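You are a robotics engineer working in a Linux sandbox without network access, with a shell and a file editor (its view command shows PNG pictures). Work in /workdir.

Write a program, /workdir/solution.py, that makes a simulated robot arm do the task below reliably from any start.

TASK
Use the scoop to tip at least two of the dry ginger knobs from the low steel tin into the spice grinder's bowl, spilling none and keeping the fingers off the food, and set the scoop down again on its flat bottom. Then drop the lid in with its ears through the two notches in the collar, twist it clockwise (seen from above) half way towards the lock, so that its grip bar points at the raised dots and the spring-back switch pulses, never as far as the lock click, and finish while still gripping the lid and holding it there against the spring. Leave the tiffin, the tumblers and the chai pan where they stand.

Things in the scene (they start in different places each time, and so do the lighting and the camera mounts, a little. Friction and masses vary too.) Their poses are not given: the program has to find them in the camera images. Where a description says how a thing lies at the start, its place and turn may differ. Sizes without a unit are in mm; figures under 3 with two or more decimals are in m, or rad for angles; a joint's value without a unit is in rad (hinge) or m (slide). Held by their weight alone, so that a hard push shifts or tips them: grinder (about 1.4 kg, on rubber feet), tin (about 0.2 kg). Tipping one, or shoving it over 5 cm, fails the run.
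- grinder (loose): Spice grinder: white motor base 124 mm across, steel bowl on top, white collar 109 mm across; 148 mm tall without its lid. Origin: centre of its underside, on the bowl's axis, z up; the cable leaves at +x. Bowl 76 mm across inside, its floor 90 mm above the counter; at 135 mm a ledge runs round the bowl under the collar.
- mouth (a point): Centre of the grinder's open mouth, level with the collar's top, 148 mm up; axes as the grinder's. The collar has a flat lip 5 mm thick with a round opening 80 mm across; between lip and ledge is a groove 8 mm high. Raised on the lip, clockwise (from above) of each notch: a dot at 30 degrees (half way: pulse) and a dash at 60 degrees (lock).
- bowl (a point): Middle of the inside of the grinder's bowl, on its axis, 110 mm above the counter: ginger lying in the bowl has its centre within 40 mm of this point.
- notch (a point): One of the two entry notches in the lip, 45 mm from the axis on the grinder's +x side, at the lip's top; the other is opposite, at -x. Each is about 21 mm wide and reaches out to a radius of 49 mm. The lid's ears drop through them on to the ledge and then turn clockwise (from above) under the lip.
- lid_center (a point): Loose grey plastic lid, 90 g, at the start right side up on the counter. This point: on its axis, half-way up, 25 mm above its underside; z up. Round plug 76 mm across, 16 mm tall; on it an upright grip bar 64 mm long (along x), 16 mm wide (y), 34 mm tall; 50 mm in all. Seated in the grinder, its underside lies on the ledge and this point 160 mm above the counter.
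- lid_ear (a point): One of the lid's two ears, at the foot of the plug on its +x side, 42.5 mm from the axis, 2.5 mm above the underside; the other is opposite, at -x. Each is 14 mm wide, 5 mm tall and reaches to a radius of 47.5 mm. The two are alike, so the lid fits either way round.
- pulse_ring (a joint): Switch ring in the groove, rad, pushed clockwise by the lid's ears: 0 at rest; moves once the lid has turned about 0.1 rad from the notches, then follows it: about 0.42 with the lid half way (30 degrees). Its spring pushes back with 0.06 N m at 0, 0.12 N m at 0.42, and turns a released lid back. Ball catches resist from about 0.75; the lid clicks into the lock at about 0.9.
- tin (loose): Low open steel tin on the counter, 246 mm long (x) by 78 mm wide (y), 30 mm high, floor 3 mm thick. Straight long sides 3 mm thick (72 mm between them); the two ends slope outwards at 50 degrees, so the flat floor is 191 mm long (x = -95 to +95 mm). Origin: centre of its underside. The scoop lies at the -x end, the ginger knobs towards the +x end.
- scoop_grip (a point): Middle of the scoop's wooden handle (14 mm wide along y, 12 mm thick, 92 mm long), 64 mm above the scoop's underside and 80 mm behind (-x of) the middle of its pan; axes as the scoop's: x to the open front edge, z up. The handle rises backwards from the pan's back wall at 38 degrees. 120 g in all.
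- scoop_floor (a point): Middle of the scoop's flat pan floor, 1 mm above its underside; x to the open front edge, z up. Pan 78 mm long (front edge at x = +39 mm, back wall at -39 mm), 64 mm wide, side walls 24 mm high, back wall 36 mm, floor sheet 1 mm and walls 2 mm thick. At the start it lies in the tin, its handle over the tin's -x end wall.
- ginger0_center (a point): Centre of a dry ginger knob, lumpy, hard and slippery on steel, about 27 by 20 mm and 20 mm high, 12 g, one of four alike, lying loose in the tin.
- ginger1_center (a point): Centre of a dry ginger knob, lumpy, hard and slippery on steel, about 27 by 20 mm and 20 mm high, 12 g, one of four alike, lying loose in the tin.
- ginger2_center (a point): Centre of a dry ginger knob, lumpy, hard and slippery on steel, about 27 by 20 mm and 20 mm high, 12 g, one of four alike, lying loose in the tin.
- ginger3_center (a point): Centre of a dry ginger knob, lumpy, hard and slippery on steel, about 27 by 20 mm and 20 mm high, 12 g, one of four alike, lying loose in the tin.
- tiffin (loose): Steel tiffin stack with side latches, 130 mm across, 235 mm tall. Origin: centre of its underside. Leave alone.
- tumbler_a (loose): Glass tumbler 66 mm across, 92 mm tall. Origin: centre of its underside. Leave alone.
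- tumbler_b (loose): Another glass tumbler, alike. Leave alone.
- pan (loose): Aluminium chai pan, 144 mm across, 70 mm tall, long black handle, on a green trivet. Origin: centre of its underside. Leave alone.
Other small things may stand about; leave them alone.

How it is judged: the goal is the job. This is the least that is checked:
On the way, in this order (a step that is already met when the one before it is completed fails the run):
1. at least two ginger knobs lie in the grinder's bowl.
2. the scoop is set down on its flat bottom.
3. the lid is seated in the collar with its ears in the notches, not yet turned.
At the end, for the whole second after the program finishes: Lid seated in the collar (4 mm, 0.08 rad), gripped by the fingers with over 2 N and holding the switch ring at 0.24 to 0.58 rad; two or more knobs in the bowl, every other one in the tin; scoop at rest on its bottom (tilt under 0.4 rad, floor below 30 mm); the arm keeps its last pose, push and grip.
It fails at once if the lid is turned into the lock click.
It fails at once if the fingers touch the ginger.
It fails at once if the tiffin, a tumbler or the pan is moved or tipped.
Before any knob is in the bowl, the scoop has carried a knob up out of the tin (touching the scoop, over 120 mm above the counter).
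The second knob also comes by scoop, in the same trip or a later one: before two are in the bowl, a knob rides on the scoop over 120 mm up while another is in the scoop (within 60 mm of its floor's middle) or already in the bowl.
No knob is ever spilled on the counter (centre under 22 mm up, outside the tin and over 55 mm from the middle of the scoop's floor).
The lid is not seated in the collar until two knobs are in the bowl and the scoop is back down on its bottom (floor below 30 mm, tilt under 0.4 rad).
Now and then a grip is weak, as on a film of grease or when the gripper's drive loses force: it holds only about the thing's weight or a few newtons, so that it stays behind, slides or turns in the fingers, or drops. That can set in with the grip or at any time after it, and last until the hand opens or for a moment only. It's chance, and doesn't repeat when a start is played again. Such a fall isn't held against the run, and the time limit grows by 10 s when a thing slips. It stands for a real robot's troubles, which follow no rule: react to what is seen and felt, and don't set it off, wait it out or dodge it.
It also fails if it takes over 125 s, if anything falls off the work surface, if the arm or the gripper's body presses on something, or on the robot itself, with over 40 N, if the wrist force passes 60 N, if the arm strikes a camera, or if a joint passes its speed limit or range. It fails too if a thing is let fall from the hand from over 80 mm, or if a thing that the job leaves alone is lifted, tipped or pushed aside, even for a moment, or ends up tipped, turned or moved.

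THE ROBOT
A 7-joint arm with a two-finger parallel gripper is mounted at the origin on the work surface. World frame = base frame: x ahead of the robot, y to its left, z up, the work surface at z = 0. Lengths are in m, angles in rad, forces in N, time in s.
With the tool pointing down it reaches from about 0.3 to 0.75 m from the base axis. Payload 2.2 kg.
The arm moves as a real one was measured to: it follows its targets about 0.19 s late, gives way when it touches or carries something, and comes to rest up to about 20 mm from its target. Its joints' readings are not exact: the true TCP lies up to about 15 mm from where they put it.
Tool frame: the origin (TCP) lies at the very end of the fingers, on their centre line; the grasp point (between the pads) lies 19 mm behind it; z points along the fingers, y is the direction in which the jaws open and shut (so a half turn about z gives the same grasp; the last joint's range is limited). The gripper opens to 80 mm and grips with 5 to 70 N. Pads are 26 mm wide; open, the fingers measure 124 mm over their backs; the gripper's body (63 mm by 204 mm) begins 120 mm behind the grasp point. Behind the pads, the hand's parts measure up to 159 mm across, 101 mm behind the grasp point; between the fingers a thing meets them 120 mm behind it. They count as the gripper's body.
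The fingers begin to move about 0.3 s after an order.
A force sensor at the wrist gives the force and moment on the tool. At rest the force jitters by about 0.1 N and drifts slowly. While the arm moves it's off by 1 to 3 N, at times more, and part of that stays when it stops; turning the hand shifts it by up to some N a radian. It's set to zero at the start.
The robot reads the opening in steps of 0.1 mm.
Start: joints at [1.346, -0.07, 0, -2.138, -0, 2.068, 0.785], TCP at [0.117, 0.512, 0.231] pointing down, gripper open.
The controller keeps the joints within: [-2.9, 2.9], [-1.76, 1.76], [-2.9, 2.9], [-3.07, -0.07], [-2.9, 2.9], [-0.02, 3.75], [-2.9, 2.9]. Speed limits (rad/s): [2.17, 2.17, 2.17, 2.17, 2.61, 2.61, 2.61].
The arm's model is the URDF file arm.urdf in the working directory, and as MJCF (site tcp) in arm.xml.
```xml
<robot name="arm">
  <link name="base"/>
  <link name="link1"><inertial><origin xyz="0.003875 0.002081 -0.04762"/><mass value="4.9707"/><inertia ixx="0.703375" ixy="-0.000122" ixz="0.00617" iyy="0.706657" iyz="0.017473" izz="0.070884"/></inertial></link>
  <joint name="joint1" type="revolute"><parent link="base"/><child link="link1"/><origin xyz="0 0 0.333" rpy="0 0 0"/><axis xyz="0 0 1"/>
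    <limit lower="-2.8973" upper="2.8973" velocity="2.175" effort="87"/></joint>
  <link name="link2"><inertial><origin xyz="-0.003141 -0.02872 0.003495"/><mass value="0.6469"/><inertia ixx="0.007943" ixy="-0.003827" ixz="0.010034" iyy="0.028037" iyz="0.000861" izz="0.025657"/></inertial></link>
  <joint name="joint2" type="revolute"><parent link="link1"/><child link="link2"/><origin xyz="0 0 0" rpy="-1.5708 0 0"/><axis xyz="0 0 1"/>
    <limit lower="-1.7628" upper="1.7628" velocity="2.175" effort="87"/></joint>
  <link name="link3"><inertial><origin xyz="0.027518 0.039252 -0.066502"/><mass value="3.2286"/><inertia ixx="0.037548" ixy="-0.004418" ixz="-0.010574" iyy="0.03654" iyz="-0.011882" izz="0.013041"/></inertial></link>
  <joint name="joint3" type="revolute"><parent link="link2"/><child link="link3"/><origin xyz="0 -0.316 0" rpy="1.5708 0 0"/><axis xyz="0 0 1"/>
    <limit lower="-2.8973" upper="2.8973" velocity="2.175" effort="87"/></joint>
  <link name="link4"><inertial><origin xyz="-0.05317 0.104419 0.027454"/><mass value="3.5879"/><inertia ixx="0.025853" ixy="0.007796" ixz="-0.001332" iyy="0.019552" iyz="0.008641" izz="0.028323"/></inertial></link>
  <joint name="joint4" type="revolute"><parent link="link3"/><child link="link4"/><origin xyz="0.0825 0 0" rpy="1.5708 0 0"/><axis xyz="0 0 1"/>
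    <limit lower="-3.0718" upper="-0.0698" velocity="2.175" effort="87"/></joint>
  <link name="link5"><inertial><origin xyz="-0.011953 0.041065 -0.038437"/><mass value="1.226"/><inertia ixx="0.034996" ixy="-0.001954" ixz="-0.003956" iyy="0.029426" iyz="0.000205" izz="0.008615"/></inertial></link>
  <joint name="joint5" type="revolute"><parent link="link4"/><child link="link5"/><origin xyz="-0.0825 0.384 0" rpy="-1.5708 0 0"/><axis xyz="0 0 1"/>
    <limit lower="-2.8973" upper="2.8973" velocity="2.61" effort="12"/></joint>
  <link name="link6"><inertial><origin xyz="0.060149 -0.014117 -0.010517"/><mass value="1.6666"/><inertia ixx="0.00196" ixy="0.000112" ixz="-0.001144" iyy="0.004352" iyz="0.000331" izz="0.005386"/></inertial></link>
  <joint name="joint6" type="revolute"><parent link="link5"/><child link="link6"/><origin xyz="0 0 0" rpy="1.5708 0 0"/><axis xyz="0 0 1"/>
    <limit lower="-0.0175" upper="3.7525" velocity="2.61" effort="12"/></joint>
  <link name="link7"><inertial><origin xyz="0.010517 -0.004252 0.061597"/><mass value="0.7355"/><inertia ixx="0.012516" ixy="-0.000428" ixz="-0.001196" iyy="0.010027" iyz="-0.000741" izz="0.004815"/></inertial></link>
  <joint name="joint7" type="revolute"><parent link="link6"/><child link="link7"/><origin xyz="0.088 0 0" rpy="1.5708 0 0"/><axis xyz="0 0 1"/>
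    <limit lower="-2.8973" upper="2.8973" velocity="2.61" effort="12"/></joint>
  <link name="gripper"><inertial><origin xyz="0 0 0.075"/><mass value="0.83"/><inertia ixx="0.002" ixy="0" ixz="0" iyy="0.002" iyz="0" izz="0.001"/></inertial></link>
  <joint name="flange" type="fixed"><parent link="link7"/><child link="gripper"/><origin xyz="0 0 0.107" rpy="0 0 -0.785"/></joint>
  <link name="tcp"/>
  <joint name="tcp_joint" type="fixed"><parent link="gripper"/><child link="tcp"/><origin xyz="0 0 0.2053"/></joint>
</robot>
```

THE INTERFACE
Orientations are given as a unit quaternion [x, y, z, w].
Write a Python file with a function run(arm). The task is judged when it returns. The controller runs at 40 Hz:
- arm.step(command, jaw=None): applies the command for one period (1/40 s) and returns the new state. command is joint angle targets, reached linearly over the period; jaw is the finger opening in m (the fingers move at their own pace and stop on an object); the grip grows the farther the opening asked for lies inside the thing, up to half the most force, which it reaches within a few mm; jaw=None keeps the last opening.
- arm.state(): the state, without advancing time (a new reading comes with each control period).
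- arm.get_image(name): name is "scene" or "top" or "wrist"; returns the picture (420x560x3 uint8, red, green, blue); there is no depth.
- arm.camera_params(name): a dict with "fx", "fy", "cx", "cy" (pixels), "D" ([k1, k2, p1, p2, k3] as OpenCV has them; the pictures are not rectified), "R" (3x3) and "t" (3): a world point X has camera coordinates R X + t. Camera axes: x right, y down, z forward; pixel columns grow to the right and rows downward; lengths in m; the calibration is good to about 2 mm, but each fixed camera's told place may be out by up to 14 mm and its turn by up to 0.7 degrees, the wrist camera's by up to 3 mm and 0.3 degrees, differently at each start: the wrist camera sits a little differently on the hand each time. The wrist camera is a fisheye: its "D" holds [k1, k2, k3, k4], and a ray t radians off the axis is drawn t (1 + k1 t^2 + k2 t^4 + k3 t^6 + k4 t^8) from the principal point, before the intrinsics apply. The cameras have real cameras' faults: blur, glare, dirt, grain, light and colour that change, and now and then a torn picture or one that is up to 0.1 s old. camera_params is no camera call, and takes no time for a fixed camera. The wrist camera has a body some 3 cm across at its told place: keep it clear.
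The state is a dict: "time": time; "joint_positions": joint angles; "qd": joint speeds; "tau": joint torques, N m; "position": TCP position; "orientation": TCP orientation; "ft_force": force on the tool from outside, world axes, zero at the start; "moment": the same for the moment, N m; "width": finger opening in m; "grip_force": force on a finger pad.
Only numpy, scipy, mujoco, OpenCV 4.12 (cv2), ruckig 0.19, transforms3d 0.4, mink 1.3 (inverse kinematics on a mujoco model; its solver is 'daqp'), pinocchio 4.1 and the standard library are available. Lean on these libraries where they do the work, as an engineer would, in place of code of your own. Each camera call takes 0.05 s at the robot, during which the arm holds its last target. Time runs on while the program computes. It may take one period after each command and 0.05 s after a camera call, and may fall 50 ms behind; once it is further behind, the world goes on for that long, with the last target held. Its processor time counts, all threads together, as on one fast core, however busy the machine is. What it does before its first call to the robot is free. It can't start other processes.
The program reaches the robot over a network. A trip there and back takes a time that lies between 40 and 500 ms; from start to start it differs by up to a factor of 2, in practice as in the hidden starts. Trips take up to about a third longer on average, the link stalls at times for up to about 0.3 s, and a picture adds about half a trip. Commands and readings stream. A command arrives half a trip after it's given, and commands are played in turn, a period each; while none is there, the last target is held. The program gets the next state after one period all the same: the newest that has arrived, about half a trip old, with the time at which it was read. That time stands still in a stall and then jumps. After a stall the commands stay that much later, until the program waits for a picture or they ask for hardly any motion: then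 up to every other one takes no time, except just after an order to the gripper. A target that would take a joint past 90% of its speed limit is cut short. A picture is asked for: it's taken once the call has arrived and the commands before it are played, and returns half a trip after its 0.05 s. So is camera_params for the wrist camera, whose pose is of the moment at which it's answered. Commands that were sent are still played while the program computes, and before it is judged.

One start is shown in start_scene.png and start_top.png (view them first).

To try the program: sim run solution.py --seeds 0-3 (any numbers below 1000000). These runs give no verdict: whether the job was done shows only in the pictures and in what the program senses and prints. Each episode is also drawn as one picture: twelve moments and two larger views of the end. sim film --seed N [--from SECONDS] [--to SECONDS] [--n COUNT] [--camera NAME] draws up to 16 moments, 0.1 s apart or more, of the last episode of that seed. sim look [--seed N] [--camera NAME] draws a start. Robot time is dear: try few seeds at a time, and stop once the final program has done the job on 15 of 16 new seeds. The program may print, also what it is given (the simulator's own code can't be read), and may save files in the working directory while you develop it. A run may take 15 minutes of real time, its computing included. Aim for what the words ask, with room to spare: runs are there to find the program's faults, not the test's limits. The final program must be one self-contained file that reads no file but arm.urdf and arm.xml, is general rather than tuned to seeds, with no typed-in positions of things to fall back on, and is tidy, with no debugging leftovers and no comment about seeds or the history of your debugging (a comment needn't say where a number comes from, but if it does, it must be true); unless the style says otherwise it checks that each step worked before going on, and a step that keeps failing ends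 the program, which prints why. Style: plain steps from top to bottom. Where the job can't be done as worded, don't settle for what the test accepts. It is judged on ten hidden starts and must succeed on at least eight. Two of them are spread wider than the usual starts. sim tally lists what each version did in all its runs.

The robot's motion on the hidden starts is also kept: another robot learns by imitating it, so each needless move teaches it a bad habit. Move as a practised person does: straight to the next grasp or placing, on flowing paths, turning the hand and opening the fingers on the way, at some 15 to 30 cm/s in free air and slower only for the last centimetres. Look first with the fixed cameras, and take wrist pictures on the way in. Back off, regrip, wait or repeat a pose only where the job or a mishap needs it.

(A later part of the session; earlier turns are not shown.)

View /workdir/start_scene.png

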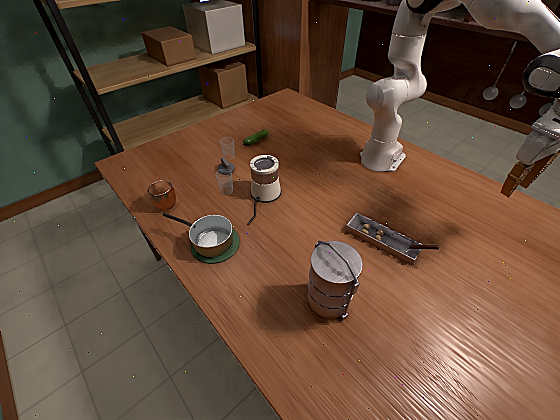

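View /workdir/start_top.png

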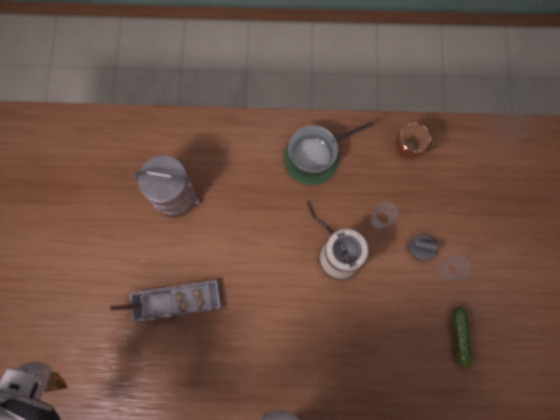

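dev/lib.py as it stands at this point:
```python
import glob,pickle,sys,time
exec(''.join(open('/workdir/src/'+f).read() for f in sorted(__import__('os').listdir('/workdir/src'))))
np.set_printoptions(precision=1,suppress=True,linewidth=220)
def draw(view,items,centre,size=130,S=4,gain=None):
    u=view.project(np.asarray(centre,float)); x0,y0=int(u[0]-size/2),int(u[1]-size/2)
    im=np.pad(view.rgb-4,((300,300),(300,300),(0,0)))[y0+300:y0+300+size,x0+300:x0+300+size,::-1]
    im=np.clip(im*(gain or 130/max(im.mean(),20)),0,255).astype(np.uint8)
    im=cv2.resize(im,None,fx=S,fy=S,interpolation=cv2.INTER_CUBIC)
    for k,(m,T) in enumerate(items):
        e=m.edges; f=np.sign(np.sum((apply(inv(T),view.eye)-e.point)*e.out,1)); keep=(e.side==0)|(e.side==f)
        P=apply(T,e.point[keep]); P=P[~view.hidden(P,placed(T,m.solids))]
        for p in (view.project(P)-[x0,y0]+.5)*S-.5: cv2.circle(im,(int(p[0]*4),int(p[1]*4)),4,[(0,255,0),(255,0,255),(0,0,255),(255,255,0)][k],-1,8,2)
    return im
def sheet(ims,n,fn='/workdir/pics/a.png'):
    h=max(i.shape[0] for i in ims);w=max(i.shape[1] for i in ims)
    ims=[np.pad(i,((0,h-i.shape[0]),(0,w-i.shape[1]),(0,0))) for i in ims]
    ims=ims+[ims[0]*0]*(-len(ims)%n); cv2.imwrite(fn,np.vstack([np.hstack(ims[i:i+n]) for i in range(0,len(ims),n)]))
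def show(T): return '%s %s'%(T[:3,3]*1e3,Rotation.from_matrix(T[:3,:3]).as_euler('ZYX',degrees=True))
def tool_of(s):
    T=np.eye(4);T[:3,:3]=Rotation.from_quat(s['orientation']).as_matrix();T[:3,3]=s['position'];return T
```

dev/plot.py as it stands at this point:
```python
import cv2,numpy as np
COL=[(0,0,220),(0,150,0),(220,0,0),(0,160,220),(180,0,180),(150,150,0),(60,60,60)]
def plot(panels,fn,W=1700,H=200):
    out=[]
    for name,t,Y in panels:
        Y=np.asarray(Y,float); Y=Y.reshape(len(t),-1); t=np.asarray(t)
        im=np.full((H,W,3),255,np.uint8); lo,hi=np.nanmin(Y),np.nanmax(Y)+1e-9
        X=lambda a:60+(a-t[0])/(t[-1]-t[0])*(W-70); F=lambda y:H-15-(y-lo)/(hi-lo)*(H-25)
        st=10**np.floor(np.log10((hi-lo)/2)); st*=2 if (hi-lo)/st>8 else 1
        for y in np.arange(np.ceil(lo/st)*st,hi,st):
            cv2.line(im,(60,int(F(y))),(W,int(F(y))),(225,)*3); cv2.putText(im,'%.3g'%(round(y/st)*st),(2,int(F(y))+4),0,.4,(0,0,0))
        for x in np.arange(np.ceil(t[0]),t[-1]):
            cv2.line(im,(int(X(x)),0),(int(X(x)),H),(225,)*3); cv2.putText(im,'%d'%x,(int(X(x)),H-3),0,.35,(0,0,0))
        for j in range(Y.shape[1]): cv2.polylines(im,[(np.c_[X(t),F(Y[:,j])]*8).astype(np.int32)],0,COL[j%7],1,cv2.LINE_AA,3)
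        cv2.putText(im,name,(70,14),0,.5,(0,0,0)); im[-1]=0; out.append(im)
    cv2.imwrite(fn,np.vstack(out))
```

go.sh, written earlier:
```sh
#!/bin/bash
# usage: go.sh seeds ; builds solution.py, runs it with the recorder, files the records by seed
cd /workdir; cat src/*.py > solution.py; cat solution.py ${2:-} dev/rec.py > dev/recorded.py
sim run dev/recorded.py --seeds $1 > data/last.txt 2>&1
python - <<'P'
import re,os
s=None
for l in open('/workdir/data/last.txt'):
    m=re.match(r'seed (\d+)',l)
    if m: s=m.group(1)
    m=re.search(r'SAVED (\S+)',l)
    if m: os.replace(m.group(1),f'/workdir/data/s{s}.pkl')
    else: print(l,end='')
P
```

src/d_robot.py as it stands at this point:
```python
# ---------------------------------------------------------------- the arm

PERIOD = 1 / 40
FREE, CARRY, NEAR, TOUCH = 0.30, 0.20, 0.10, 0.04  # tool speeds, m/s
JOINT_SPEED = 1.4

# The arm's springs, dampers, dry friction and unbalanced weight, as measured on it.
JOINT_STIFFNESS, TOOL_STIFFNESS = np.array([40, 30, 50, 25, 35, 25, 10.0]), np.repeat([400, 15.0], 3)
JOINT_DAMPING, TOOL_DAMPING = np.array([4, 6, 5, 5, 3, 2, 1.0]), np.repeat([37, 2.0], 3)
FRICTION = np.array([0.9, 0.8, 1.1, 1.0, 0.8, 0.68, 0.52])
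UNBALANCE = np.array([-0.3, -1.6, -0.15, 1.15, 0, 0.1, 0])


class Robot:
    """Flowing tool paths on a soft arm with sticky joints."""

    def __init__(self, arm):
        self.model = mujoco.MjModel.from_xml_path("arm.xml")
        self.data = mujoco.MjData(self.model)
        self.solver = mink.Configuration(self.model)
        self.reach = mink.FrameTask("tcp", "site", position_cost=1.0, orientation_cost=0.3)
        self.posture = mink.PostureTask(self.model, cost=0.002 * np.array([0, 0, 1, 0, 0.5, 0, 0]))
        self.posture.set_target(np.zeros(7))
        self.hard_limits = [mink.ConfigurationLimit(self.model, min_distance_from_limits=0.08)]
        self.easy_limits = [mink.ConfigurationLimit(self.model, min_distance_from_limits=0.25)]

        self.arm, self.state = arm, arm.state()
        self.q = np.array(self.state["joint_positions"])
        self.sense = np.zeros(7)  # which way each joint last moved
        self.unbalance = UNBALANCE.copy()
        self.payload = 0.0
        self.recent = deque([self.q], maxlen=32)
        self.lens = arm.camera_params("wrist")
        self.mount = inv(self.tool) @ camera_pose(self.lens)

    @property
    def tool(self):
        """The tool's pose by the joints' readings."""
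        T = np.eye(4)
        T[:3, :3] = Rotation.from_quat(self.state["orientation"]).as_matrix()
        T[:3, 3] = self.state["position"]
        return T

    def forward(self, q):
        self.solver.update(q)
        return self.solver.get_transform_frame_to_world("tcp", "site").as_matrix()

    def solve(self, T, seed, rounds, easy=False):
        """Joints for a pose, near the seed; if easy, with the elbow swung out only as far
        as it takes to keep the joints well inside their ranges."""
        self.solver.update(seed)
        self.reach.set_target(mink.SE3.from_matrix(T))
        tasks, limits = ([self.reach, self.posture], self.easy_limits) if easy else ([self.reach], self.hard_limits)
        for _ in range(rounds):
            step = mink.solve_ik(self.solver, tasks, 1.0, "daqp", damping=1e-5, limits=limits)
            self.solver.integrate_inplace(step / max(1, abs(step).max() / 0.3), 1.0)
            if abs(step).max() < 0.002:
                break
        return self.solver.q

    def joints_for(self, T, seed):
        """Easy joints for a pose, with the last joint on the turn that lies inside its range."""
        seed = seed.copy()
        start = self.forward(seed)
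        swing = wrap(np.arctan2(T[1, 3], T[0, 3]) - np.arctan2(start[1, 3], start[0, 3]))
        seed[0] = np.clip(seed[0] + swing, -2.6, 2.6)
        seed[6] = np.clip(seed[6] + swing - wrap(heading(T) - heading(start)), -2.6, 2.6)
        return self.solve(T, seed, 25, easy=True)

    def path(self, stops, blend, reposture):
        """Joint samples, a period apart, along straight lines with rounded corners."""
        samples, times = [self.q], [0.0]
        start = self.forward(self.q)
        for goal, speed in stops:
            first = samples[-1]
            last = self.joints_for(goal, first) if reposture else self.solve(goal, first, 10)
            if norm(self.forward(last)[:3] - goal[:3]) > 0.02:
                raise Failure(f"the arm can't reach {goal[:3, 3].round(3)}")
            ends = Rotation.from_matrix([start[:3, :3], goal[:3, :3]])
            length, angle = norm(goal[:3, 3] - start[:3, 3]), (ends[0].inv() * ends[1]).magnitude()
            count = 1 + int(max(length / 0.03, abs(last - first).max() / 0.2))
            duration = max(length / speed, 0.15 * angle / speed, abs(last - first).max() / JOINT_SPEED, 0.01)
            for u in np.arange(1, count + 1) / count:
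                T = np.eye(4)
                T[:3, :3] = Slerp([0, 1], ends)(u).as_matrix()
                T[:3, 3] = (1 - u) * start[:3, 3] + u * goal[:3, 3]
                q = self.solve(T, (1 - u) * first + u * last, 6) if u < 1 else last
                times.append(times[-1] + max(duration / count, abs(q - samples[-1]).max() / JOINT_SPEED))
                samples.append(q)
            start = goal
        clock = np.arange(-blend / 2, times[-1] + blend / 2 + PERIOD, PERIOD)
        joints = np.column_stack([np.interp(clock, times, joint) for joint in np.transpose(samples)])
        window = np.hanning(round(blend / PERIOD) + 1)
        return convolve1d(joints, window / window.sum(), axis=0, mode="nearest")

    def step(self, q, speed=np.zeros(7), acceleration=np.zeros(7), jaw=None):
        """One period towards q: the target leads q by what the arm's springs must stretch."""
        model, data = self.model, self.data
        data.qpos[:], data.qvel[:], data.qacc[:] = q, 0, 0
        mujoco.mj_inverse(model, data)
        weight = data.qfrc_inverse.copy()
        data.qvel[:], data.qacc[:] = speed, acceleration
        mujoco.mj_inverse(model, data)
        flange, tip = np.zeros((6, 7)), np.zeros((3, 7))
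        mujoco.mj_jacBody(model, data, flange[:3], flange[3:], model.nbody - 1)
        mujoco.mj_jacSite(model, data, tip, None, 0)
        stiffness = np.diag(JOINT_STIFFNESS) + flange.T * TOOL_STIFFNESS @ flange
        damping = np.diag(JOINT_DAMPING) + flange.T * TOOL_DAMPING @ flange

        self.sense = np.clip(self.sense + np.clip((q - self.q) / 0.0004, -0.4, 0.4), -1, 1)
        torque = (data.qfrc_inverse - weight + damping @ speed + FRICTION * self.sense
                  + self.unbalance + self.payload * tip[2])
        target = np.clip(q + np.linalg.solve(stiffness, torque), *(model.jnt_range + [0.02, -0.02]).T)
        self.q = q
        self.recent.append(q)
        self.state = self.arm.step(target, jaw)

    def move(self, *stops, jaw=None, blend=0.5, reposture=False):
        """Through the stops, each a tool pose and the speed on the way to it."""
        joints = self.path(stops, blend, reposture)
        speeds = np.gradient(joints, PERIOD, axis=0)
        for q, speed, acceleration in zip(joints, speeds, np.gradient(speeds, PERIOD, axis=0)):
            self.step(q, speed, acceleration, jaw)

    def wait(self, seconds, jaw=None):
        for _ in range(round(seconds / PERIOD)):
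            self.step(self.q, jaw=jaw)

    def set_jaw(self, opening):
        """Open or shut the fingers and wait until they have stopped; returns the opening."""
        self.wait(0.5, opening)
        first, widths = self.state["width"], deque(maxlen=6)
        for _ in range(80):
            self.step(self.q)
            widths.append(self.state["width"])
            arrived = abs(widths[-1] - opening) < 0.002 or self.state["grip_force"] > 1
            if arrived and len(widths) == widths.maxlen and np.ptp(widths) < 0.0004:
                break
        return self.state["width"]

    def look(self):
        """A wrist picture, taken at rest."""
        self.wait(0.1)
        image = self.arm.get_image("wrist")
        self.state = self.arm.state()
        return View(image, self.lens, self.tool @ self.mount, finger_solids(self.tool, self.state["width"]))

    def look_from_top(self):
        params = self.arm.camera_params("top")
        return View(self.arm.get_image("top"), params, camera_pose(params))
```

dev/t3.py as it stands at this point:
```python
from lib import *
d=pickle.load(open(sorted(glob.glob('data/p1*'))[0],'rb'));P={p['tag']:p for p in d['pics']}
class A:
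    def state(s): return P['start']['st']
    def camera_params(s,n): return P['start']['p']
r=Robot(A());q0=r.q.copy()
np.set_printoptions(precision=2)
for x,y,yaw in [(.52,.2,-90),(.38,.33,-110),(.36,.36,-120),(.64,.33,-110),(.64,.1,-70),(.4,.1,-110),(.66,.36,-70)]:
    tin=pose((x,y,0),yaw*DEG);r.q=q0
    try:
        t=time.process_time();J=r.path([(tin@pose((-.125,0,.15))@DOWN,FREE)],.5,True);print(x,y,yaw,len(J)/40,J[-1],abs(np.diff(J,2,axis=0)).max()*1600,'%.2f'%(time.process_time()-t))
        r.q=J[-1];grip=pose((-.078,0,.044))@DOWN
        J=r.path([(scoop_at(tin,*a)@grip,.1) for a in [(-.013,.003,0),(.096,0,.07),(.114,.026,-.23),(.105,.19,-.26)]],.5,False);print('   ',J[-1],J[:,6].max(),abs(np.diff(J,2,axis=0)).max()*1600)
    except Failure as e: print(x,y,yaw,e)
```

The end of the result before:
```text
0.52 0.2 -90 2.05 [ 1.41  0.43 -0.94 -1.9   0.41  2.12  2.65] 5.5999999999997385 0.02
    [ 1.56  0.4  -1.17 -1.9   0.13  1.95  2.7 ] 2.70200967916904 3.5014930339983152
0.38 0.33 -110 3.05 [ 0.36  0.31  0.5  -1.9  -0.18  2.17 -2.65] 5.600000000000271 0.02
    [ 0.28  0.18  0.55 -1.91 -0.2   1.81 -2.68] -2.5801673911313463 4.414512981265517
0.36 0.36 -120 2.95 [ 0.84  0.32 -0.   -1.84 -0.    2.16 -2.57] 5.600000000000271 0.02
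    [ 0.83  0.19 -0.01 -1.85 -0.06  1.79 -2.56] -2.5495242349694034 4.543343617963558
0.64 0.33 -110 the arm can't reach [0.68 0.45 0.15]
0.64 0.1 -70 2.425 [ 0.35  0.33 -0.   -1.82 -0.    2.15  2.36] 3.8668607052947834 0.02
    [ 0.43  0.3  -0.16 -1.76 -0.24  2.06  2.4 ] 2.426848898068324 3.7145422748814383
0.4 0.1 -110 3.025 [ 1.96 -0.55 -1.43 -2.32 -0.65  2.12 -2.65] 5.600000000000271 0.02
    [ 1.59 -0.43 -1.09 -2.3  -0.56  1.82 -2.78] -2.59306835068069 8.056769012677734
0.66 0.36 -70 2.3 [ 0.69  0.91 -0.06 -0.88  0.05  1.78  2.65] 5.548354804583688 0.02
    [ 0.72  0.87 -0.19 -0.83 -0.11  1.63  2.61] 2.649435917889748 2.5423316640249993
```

```bash
cd /workdir; python - <<'E'
s=open('src/d_robot.py').read()
s=s.replace('''        seed[6] = np.clip(seed[6] + swing - wrap(heading(T) - heading(start)), -2.6, 2.6)
''','''        seed[6] = min(1.2 + wrap(seed[6] + swing - heading(T) + heading(start) - 1.2), 2.6)
''').replace('''"""Easy joints for a pose, with the last joint on the turn that lies inside its range."""''','''"""Easy joints for a pose, the last joint always turned the same way round."""''')
open('src/d_robot.py','w').write(s)
E
sed -i 's/(.64,.33,-110),/(.64,.33,-110),(.63,.26,-105),(.6,.32,-105),(.45,.32,-107),/' dev/t3.py; python dev/t3.py; dev/go.sh 1
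```

```text
0.52 0.2 -90 2.05 [ 1.41  0.43 -0.94 -1.9   0.41  2.12  2.65] 5.5999999999997385 0.01
    [ 1.56  0.4  -1.17 -1.9   0.13  1.95  2.7 ] 2.70200967916904 3.5014930339983152
0.38 0.33 -110 the arm can't reach [0.42 0.45 0.15]
0.36 0.36 -120 the arm can't reach [0.42 0.47 0.15]
0.64 0.33 -110 the arm can't reach [0.68 0.45 0.15]
0.63 0.26 -105 the arm can't reach [0.66 0.38 0.15]
0.6 0.32 -105 the arm can't reach [0.63 0.44 0.15]
0.45 0.32 -107 the arm can't reach [0.49 0.44 0.15]
0.64 0.1 -70 2.425 [ 0.35  0.33 -0.   -1.82 -0.    2.15  2.36] 3.8668607052947834 0.01
    [ 0.43  0.3  -0.16 -1.76 -0.24  2.06  2.4 ] 2.426848898068324 3.7145422748814383
0.4 0.1 -110 5.175 [-1.06 -0.61  1.44 -2.31  0.71  2.09  2.65] 9.25940337289175 0.02
    [-0.93 -0.62  1.21 -2.32  0.37  1.91  2.72] 2.722355713217342 3.8770653448779058
0.66 0.36 -70 2.3 [ 0.69  0.91 -0.06 -0.88  0.05  1.78  2.65] 5.548354804583688 0.01
    [ 0.72  0.87 -0.19 -0.83 -0.11  1.63  2.61] 2.649435917889748 2.5423316640249993
seed 1: ran (36.74 s, 0.4 s of it while the program computed)
  peaks (forces smoothed over 0.04 s; joint_speed as a share of its limit): {'wrist_N': 8.42, 'joint_speed': 0.64}
  printed:
    width 0.011770000000000001 34.89623218903034
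    grip [[ 0.9999  0.0014 -0.0099 -0.0818]
     [ 0.0013 -0.9999 -0.0101 -0.0024]
     [-0.0099  0.0101 -0.9999  0.043 ]]
    width 0.01386 34.999087918549776
    grip [[ 1.00e+00 -3.00e-04  2.90e-03  6.00e-04]
     [-3.00e-04 -1.00e+00  2.00e-04 -0.00e+00]
     [ 2.90e-03 -2.00e-04 -1.00e+00  2.51e-02]]
    0.6956751346588135 0.7280811667442322 [[ 9.998e-01  1.810e-02 -3.500e-03  9.300e-03]
     [-1.810e-02  9.998e-01  1.000e-04  3.600e-03]
     [ 3.500e-03 -1.000e-04  1.000e+00  1.653e-01]]
    seat [[ 1.000e+00  2.300e-03 -5.700e-03 -3.000e-04]
     [-2.300e-03  1.000e+00 -5.000e-04 -1.000e-03]
     [ 5.700e-03  5.000e-04  1.000e+00  1.329e-01]]
seed 1 drawn, picture: /workdir/pics/film_7_1.png
1 run
```

View /workdir/pics/film_7_1.png

```bash
cd /workdir; cat > dev/pv.py <<'E'
from lib import *
def load(s): return pickle.load(open(f'/workdir/data/s{s}.pkl','rb'))
def view_of(d,i):
    p=d['pics'][i]
    if p['cam']=='wrist': T=tool_of(p['st']); return View(p['im'],d['wrist'],T@d['mount'],finger_solids(T,p['st']['width']))
    return View(p['im'],d[p['cam']],camera_pose(d[p['cam']]))
if __name__=='__main__':
    ims=[]
    for s in sys.argv[1:]:
        d=load(s)
        for i,p in enumerate(d['pics']):
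            if p['cam']!='wrist': continue
            v=view_of(d,i);F=[f for f in d['fits'] if f['pic']==i]
            im=draw(v,[(globals()[f['model']],f['pose']) for f in F[-4:] if f['model']!='?'],apply(tool_of(p['st']),(.06,0,.03)),220,2)
            cv2.putText(im,'s%s #%d t%.1f '%(s,i,p['st']['time'])+' '.join('%.2f'%f['support'] for f in F),(4,14),0,.5,(255,255,255));ims.append(im)
    sheet(ims,4 if len(ims)<=12 else 5)
E
cat > dev/tr.py <<'E'
from pv import *
from plot import plot
d=load(sys.argv[1]);L=d['log']
if len(sys.argv)>2: L=[l for l in L if float(sys.argv[2])<=l['time']<=float(sys.argv[3])]
A=lambda k:np.array([l[k] for l in L])
m=mujoco.MjModel.from_xml_path('arm.xml');D=mujoco.MjData(m)
def fk(q): D.qpos[:]=q;mujoco.mj_kinematics(m,D);return D.site_xpos[0].copy(),D.site_xmat[0].reshape(3,3).copy()
t,q,ref=A('time'),A('joint_positions'),A('ref');E=[];EQ=[];LAG=[];P=[];ER=[]
for k in range(len(L)):
    u=np.clip(k-np.arange(3,26,.05),0,None);i=u.astype(int);f=(u-i)[:,None];R=ref[i]*(1-f)+ref[np.minimum(i+1,len(L)-1)]*f
    j=norm(R-q[k],axis=1).argmin();EQ.append(q[k]-R[j]);LAG.append((k-u[j])/40);p,Ra=fk(q[k]);pr,Rr=fk(R[j]);E.append(p-pr);P.append(p);ER.append(Rotation.from_matrix(Ra@Rr.T).as_rotvec())
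plot([('pos',t,P),('err mm',t,np.array(E)*1e3),('rot err deg',t,np.array(ER)/DEG),('err q mrad',t,np.array(EQ)*1e3),('lag',t,LAG),('force',t,A('ft_force')),('moment',t,A('moment')),('grip N, width mm',t,np.c_[A('grip_force'),np.minimum(A('width')*1e3,45)])],'pics/b.png',H=170)
E
python dev/pv.py 1; python dev/tr.py 1
```

View /workdir/pics/a.png

View /workdir/pics/b.png

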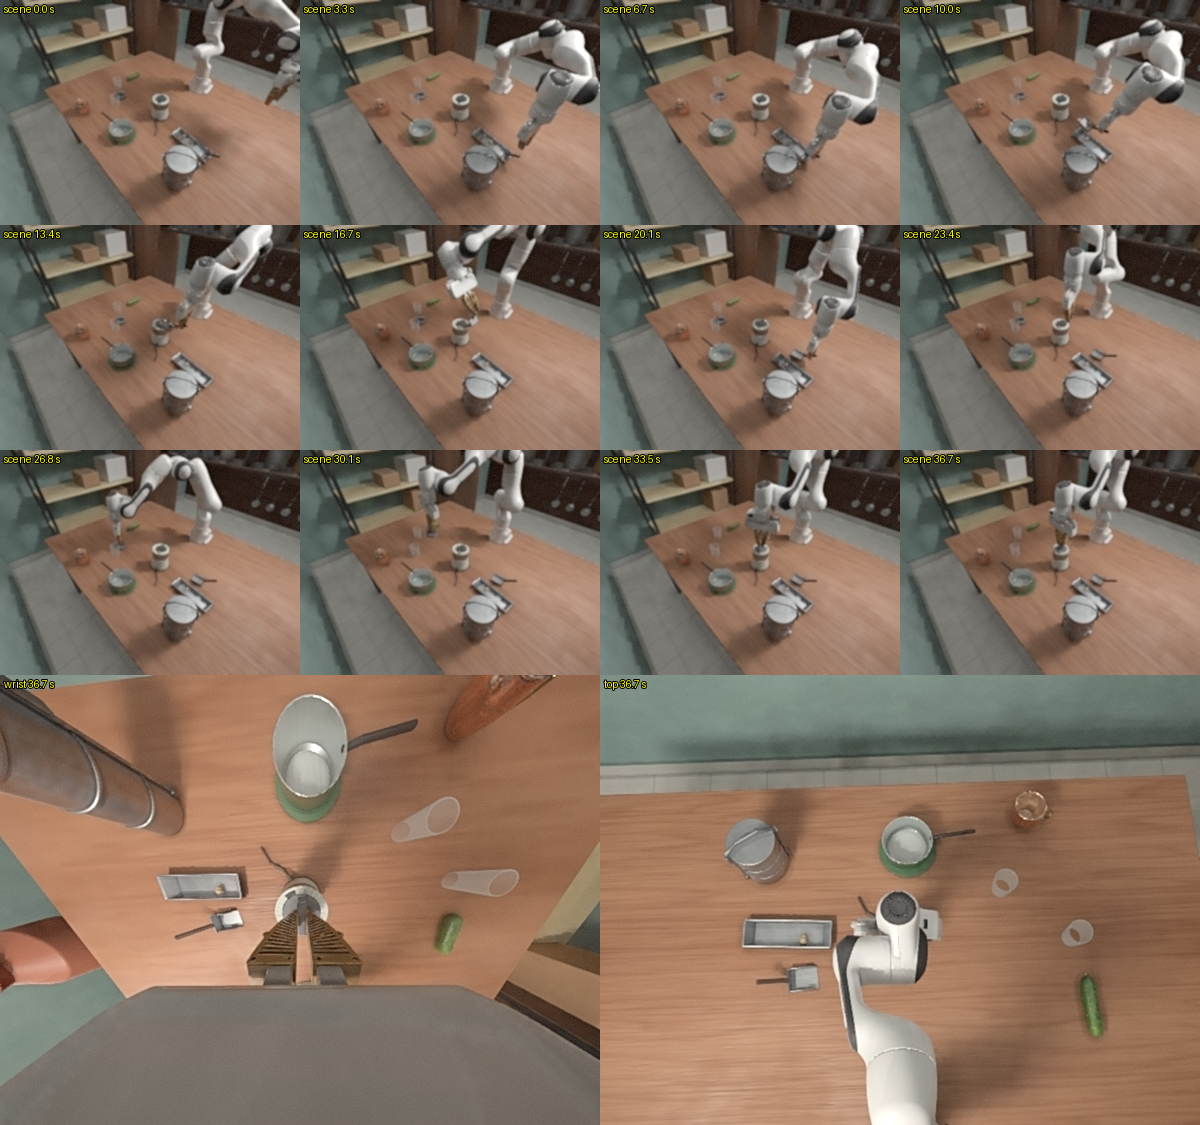

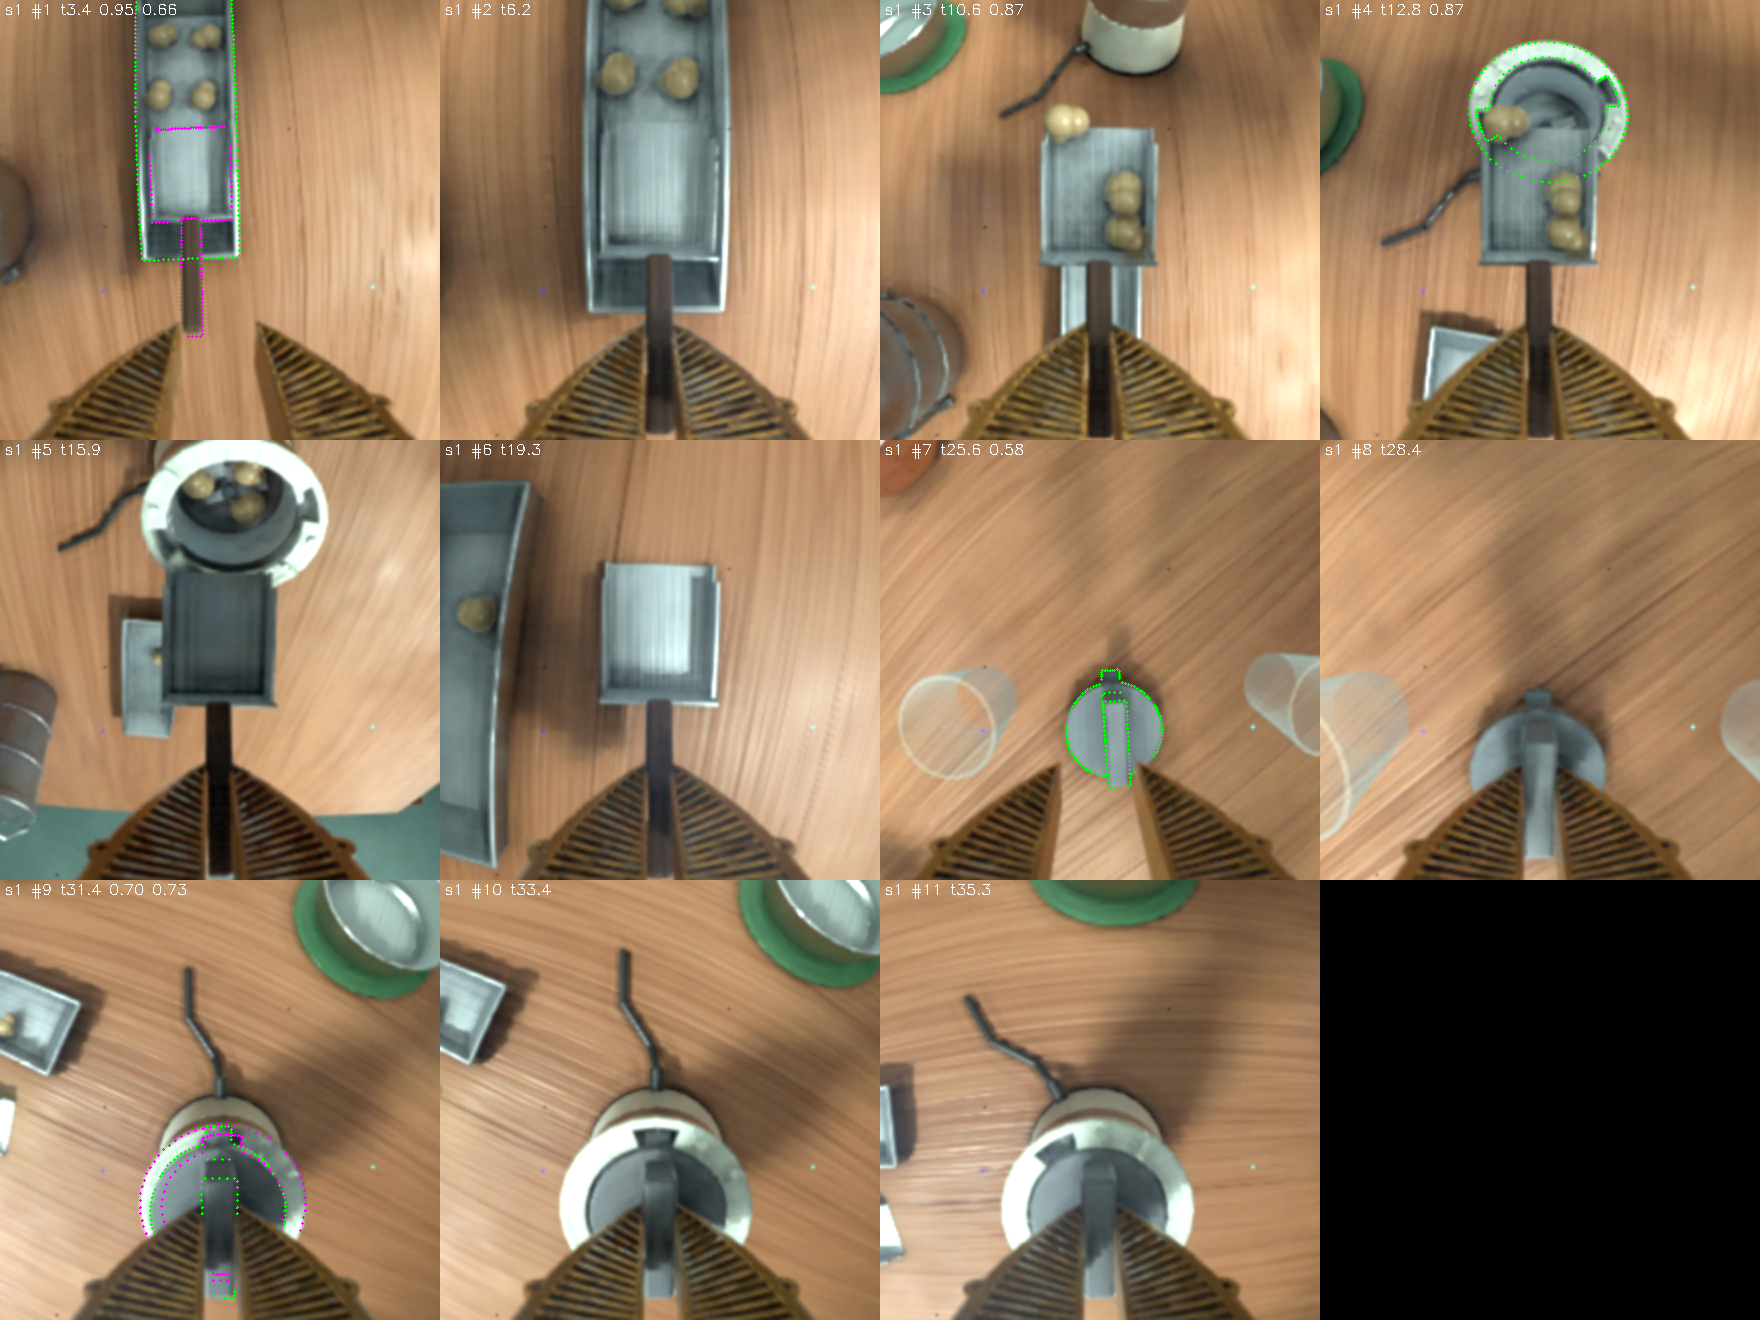

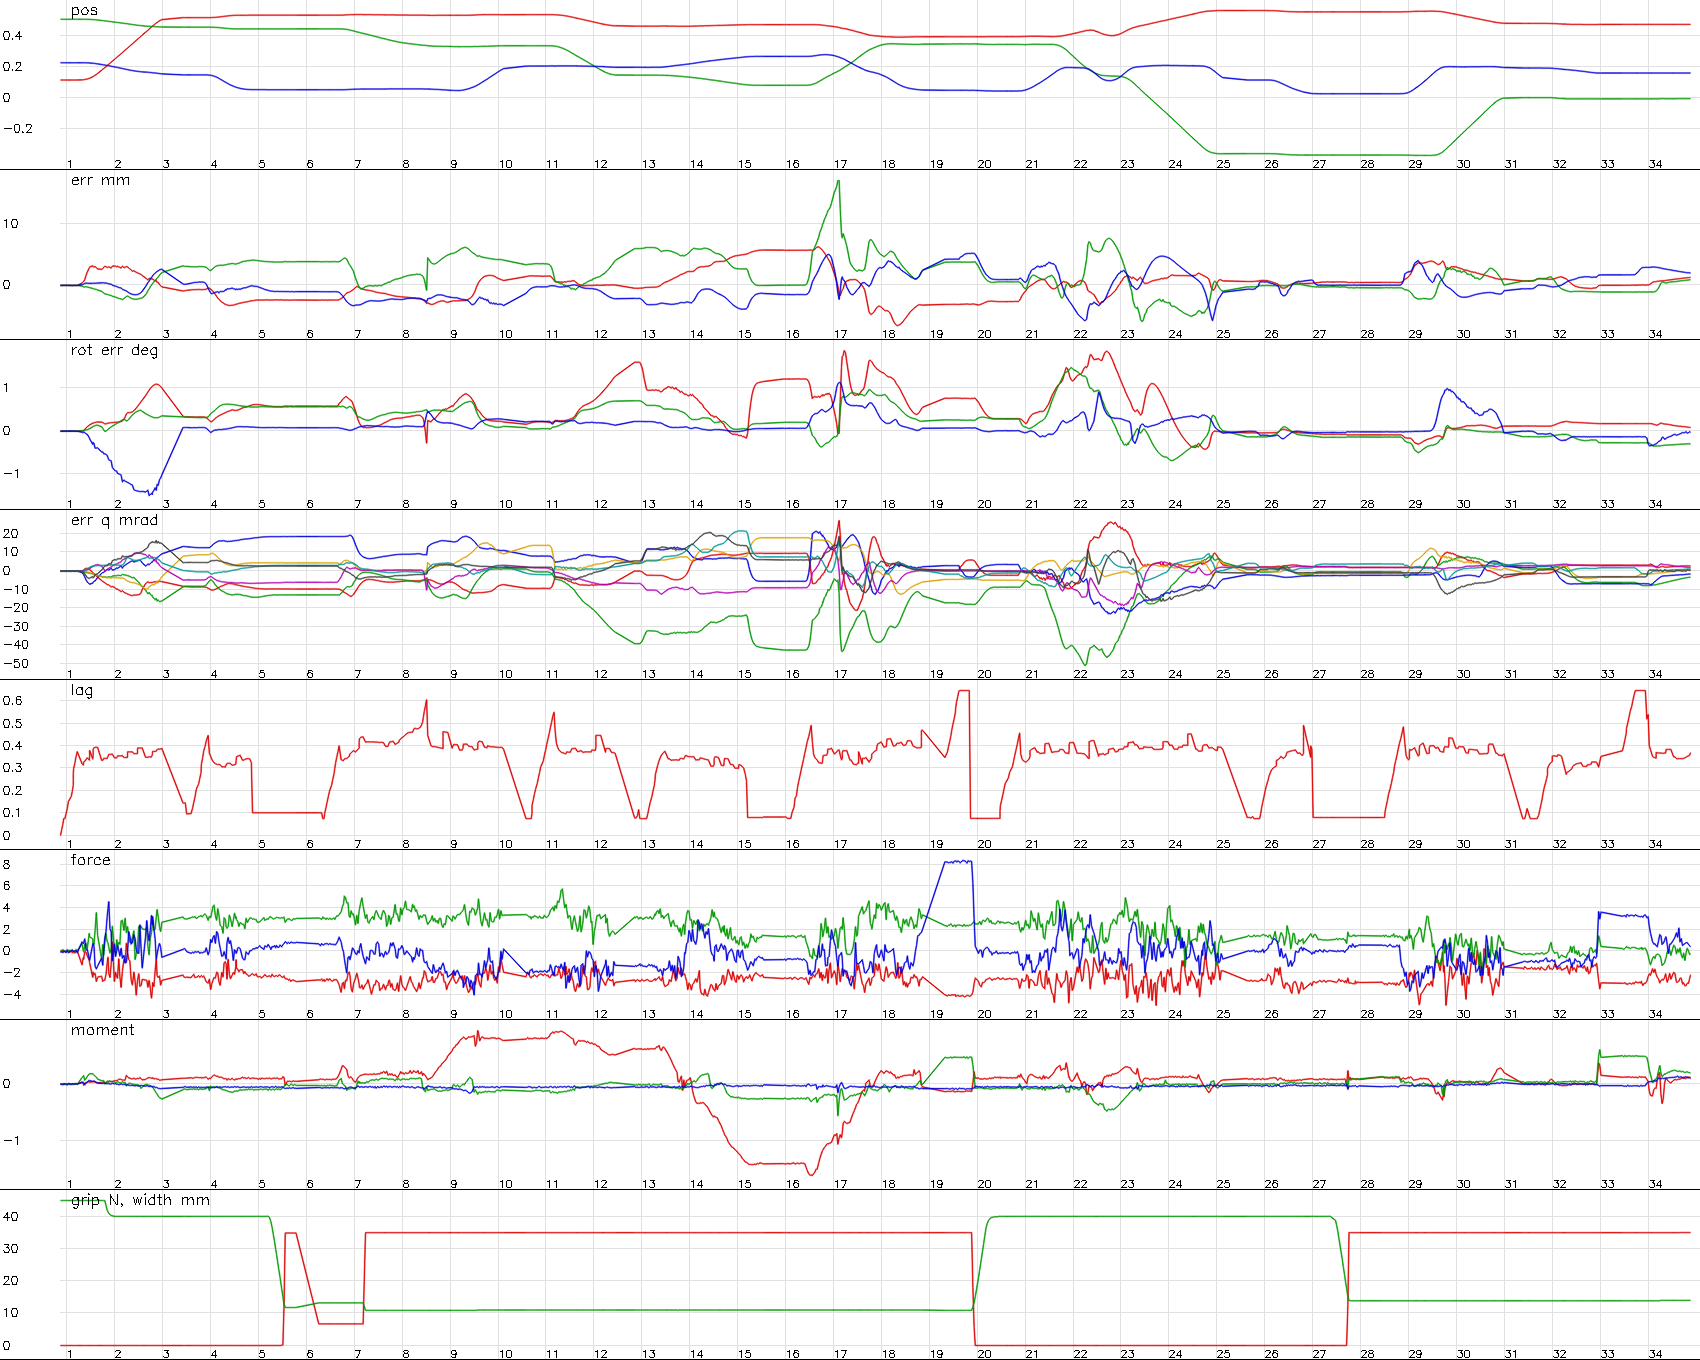

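```bash
cd /workdir; cat > dev/fr.py <<'E'
from pv import *
from scipy.signal import savgol_filter
np.set_printoptions(precision=3)
m=mujoco.MjModel.from_xml_path('arm.xml');D=mujoco.MjData(m)
for s in sys.argv[1:]:
    L=load(s)['log'];A=lambda k:np.array([l[k] for l in L]);t=A('time');tu,i=np.unique(t,return_index=True);T=np.arange(t[0],t[-1],.025)
    I=lambda Y:np.stack([np.interp(T,tu,Y[i][:,j]) for j in range(Y.shape[1])],1)
    Q,V,TAU,F=I(A('joint_positions')),I(A('qd')),I(A('tau')),I(A('ft_force'));PL=I(A('payload')[:,None])[:,0];ACC=savgol_filter(V,7,2,deriv=1,delta=.025,axis=0)
    gap=np.abs(T[:,None]-tu[None]).min(1)>.04
    G=[];R=[];Z=[]
    for k in range(len(T)):
        D.qpos[:]=Q[k];D.qvel[:]=0;D.qacc[:]=0;mujoco.mj_inverse(m,D);G.append(D.qfrc_inverse.copy())
        D.qvel[:]=V[k];D.qacc[:]=ACC[k];mujoco.mj_inverse(m,D);jp=np.zeros((3,7));mujoco.mj_jacSite(m,D,jp,None,0);R.append(TAU[k]-D.qfrc_inverse-PL[k]*jp[2]);Z.append(jp[2])
    G,R,Z=map(np.array,(G,R,Z));print('seed',s)
    for j in range(7):
        ok=(abs(V[:,j])>.015)&~gap&(abs(ACC).max(1)<1.5);sg=np.sign(V[ok,j]);X=np.c_[sg*0+1,sg,G[ok,j],sg*abs(G[ok,j]),V[ok,j],Z[ok,j]];y=R[ok,j];w=np.ones(len(y))
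        for it in range(10): x=np.linalg.solve(X.T*w@X+np.diag([0,0,.1,.1,.01,.01]),X.T@(w*y));r=X@x-y;w=1/(1+(r/.1)**2)
        print(j+1,'bias,fc,g,fc*g,visc,mass',x,'mad %.3f'%np.median(abs(r)),'G',G[ok,j].min().round(),G[ok,j].max().round())
E
python dev/fr.py 1
cat > dev/t4.py <<'E'
from lib import *
from scipy.optimize import least_squares
np.set_printoptions(precision=2)
m=mujoco.MjModel.from_xml_path('arm.xml');D=mujoco.MjData(m)
def res(q,T,w):
    D.qpos[:]=q;mujoco.mj_kinematics(m,D)
    return np.r_[(D.site_xpos[0]-T[:3,3])*100,Rotation.from_matrix(D.site_xmat[0].reshape(3,3)@T[:3,:3].T).as_rotvec()*30,max(q[6]-2.7,0)*3,q[2]*.05]
for x,y,yaw in [(.52,.2,-90),(.38,.33,-110),(.36,.36,-120),(.64,.33,-110),(.63,.26,-105),(.6,.32,-105),(.4,.1,-110),(.36,.08,-120)]:
  for lean in (0,20):
    tin=pose((x,y,0),yaw*DEG);grip=pose((-.078,0,.044),pitch=lean*DEG)@DOWN;print(x,y,yaw,lean,end=': ')
    for a in [(-.013,.1,0),(.11,.15,-25*DEG)]:
        T=scoop_at(tin,*a)@grip
        r=least_squares(res,[1.3,.7,-.9,-1.7,.5,2,2.6],args=(T,0),bounds=(m.jnt_range[:,0]+.1,np.r_[m.jnt_range[:6,1]-.1,4]));res(r.x,T,0)
        print(r.x,'e%.0f'%(norm(r.fun[:3])*10),'elb %.2f'%D.xpos[4][2],end=' | ')
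    print()
E
python dev/t4.py
```

```bash
cd /workdir; sim film --seed 1 --from 7.4 --to 10.0 --n 12 --camera wrist
```

```text
seed 1
1 bias,fc,g,fc*g,visc,mass [-0.339  0.922  0.     0.    -0.205  0.   ] mad 0.156 G 0.0 0.0
2 bias,fc,g,fc*g,visc,mass [-0.013  0.846  0.009  0.009  0.065  2.833] mad 0.091 G -46.0 16.0
3 bias,fc,g,fc*g,visc,mass [ 0.401  0.725  0.024  0.009 -0.299  3.016] mad 0.190 G -26.0 8.0
4 bias,fc,g,fc*g,visc,mass [ 0.081  0.916  0.013  0.002 -0.169  1.626] mad 0.070 G 11.0 23.0
5 bias,fc,g,fc*g,visc,mass [-0.104  0.912  0.086 -0.132 -0.073  1.138] mad 0.057 G 0.0 1.0
6 bias,fc,g,fc*g,visc,mass [ 1.606  2.624 -0.68  -0.816 -0.191  0.695] mad 0.065 G 1.0 2.0
7 bias,fc,g,fc*g,visc,mass [-0.009  0.546 -0.001  0.066 -0.041  0.   ] mad 0.033 G -0.0 0.0
0.52 0.2 -90 0: [ 1.3   0.39 -0.8  -1.9   0.34  2.15  2.7 ] e0 elb 0.60 | [ 1.55  0.65 -1.14 -1.87  0.21  1.96  2.7 ] e0 elb 0.56 | 
0.52 0.2 -90 20: [ 0.46  0.19 -0.   -2.11  0.47  2.4   2.48] e0 elb 0.63 | [ 1.18  0.23 -0.78 -2.08  0.1   2.21  2.7 ] e0 elb 0.63 | 
0.38 0.33 -110 0: [ 1.87  1.63 -1.87 -1.78  1.57  1.26  2.8 ] e0 elb 0.34 | [ 1.83  1.66 -1.86 -1.69  1.2   1.08  2.71] e0 elb 0.33 | 
0.38 0.33 -110 20: [ 2.12  0.68 -1.45 -2.18  1.19  2.26  2.7 ] e0 elb 0.57 | [ 2.1   1.24 -1.7  -2.1   1.13  1.6   2.7 ] e0 elb 0.45 | 
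0.36 0.36 -120 0: [ 1.86  1.61 -1.86 -1.72  1.57  1.27  3.02] e1 elb 0.34 | [ 1.79  1.66 -1.89 -1.6   1.27  0.98  2.92] e1 elb 0.33 | 
0.36 0.36 -120 20: [ 2.16  1.25 -1.65 -2.13  1.57  1.85  2.85] e0 elb 0.44 | [ 2.03  1.66 -1.88 -2.04  1.43  1.21  2.84] e0 elb 0.33 | 
0.64 0.33 -110 0: [ 0.88  1.41 -1.62 -0.49  1.55  1.45  3.08] e12 elb 0.39 | [ 0.89  1.36 -1.38 -0.47  0.98  1.24  3.05] e20 elb 0.38 | 
0.64 0.33 -110 20: [ 1.22  1.22 -1.35 -1.22  1.5   1.78  2.71] e0 elb 0.42 | [ 1.16  1.52 -1.81 -1.09  1.55  1.3   2.75] e0 elb 0.37 | 
0.63 0.26 -105 0: [ 1.1   1.45 -1.71 -0.96  1.55  1.39  2.75] e0 elb 0.38 | [ 0.99  1.6  -2.   -0.79  1.48  1.11  2.72] e0 elb 0.36 | 
0.63 0.26 -105 20: [ 0.77  0.62 -0.41 -1.53  0.65  2.24  2.7 ] e0 elb 0.55 | [ 1.16  0.85 -1.03 -1.43  0.66  1.84  2.7 ] e0 elb 0.51 | 
0.6 0.32 -105 0: [ 1.15  1.45 -1.71 -0.9   1.56  1.39  2.86] e1 elb 0.38 | [ 1.01  1.58 -2.03 -0.67  1.56  1.06  2.85] e1 elb 0.37 | 
0.6 0.32 -105 20: [ 1.08  0.71 -0.71 -1.5   0.86  2.18  2.7 ] e0 elb 0.53 | [ 1.34  1.03 -1.26 -1.4   0.9   1.71  2.7 ] e0 elb 0.47 | 
0.4 0.1 -110 0: [-1.07 -0.54  1.47 -2.31  0.65  2.14  2.7 ] e0 elb 0.61 | [ 1.97  0.81 -1.61 -2.28  0.47  1.89  2.7 ] e0 elb 0.55 | 
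0.4 0.1 -110 20: [ 0.38 -0.17 -0.   -2.58  0.51  2.59  2.67] e0 elb 0.66 | [-0.77 -0.45  1.08 -2.53  0.4   2.21  2.7 ] e0 elb 0.63 | 
0.36 0.08 -120 0: [-1.03 -0.74  1.37 -2.39  0.83  2.03  2.7 ] e0 elb 0.58 | [ 2.01  0.97 -1.7  -2.35  0.61  1.77  2.7 ] e0 elb 0.52 | 
0.36 0.08 -120 20: [-0.02 -0.3   0.4  -2.69  0.67  2.59  2.7 ] e0 elb 0.66 | [-0.77 -0.66  1.06 -2.63  0.59  2.12  2.7 ] e0 elb 0.61 |
```

```text
picture: /workdir/pics/part_0_1.png
```

View /workdir/pics/part_0_1.png

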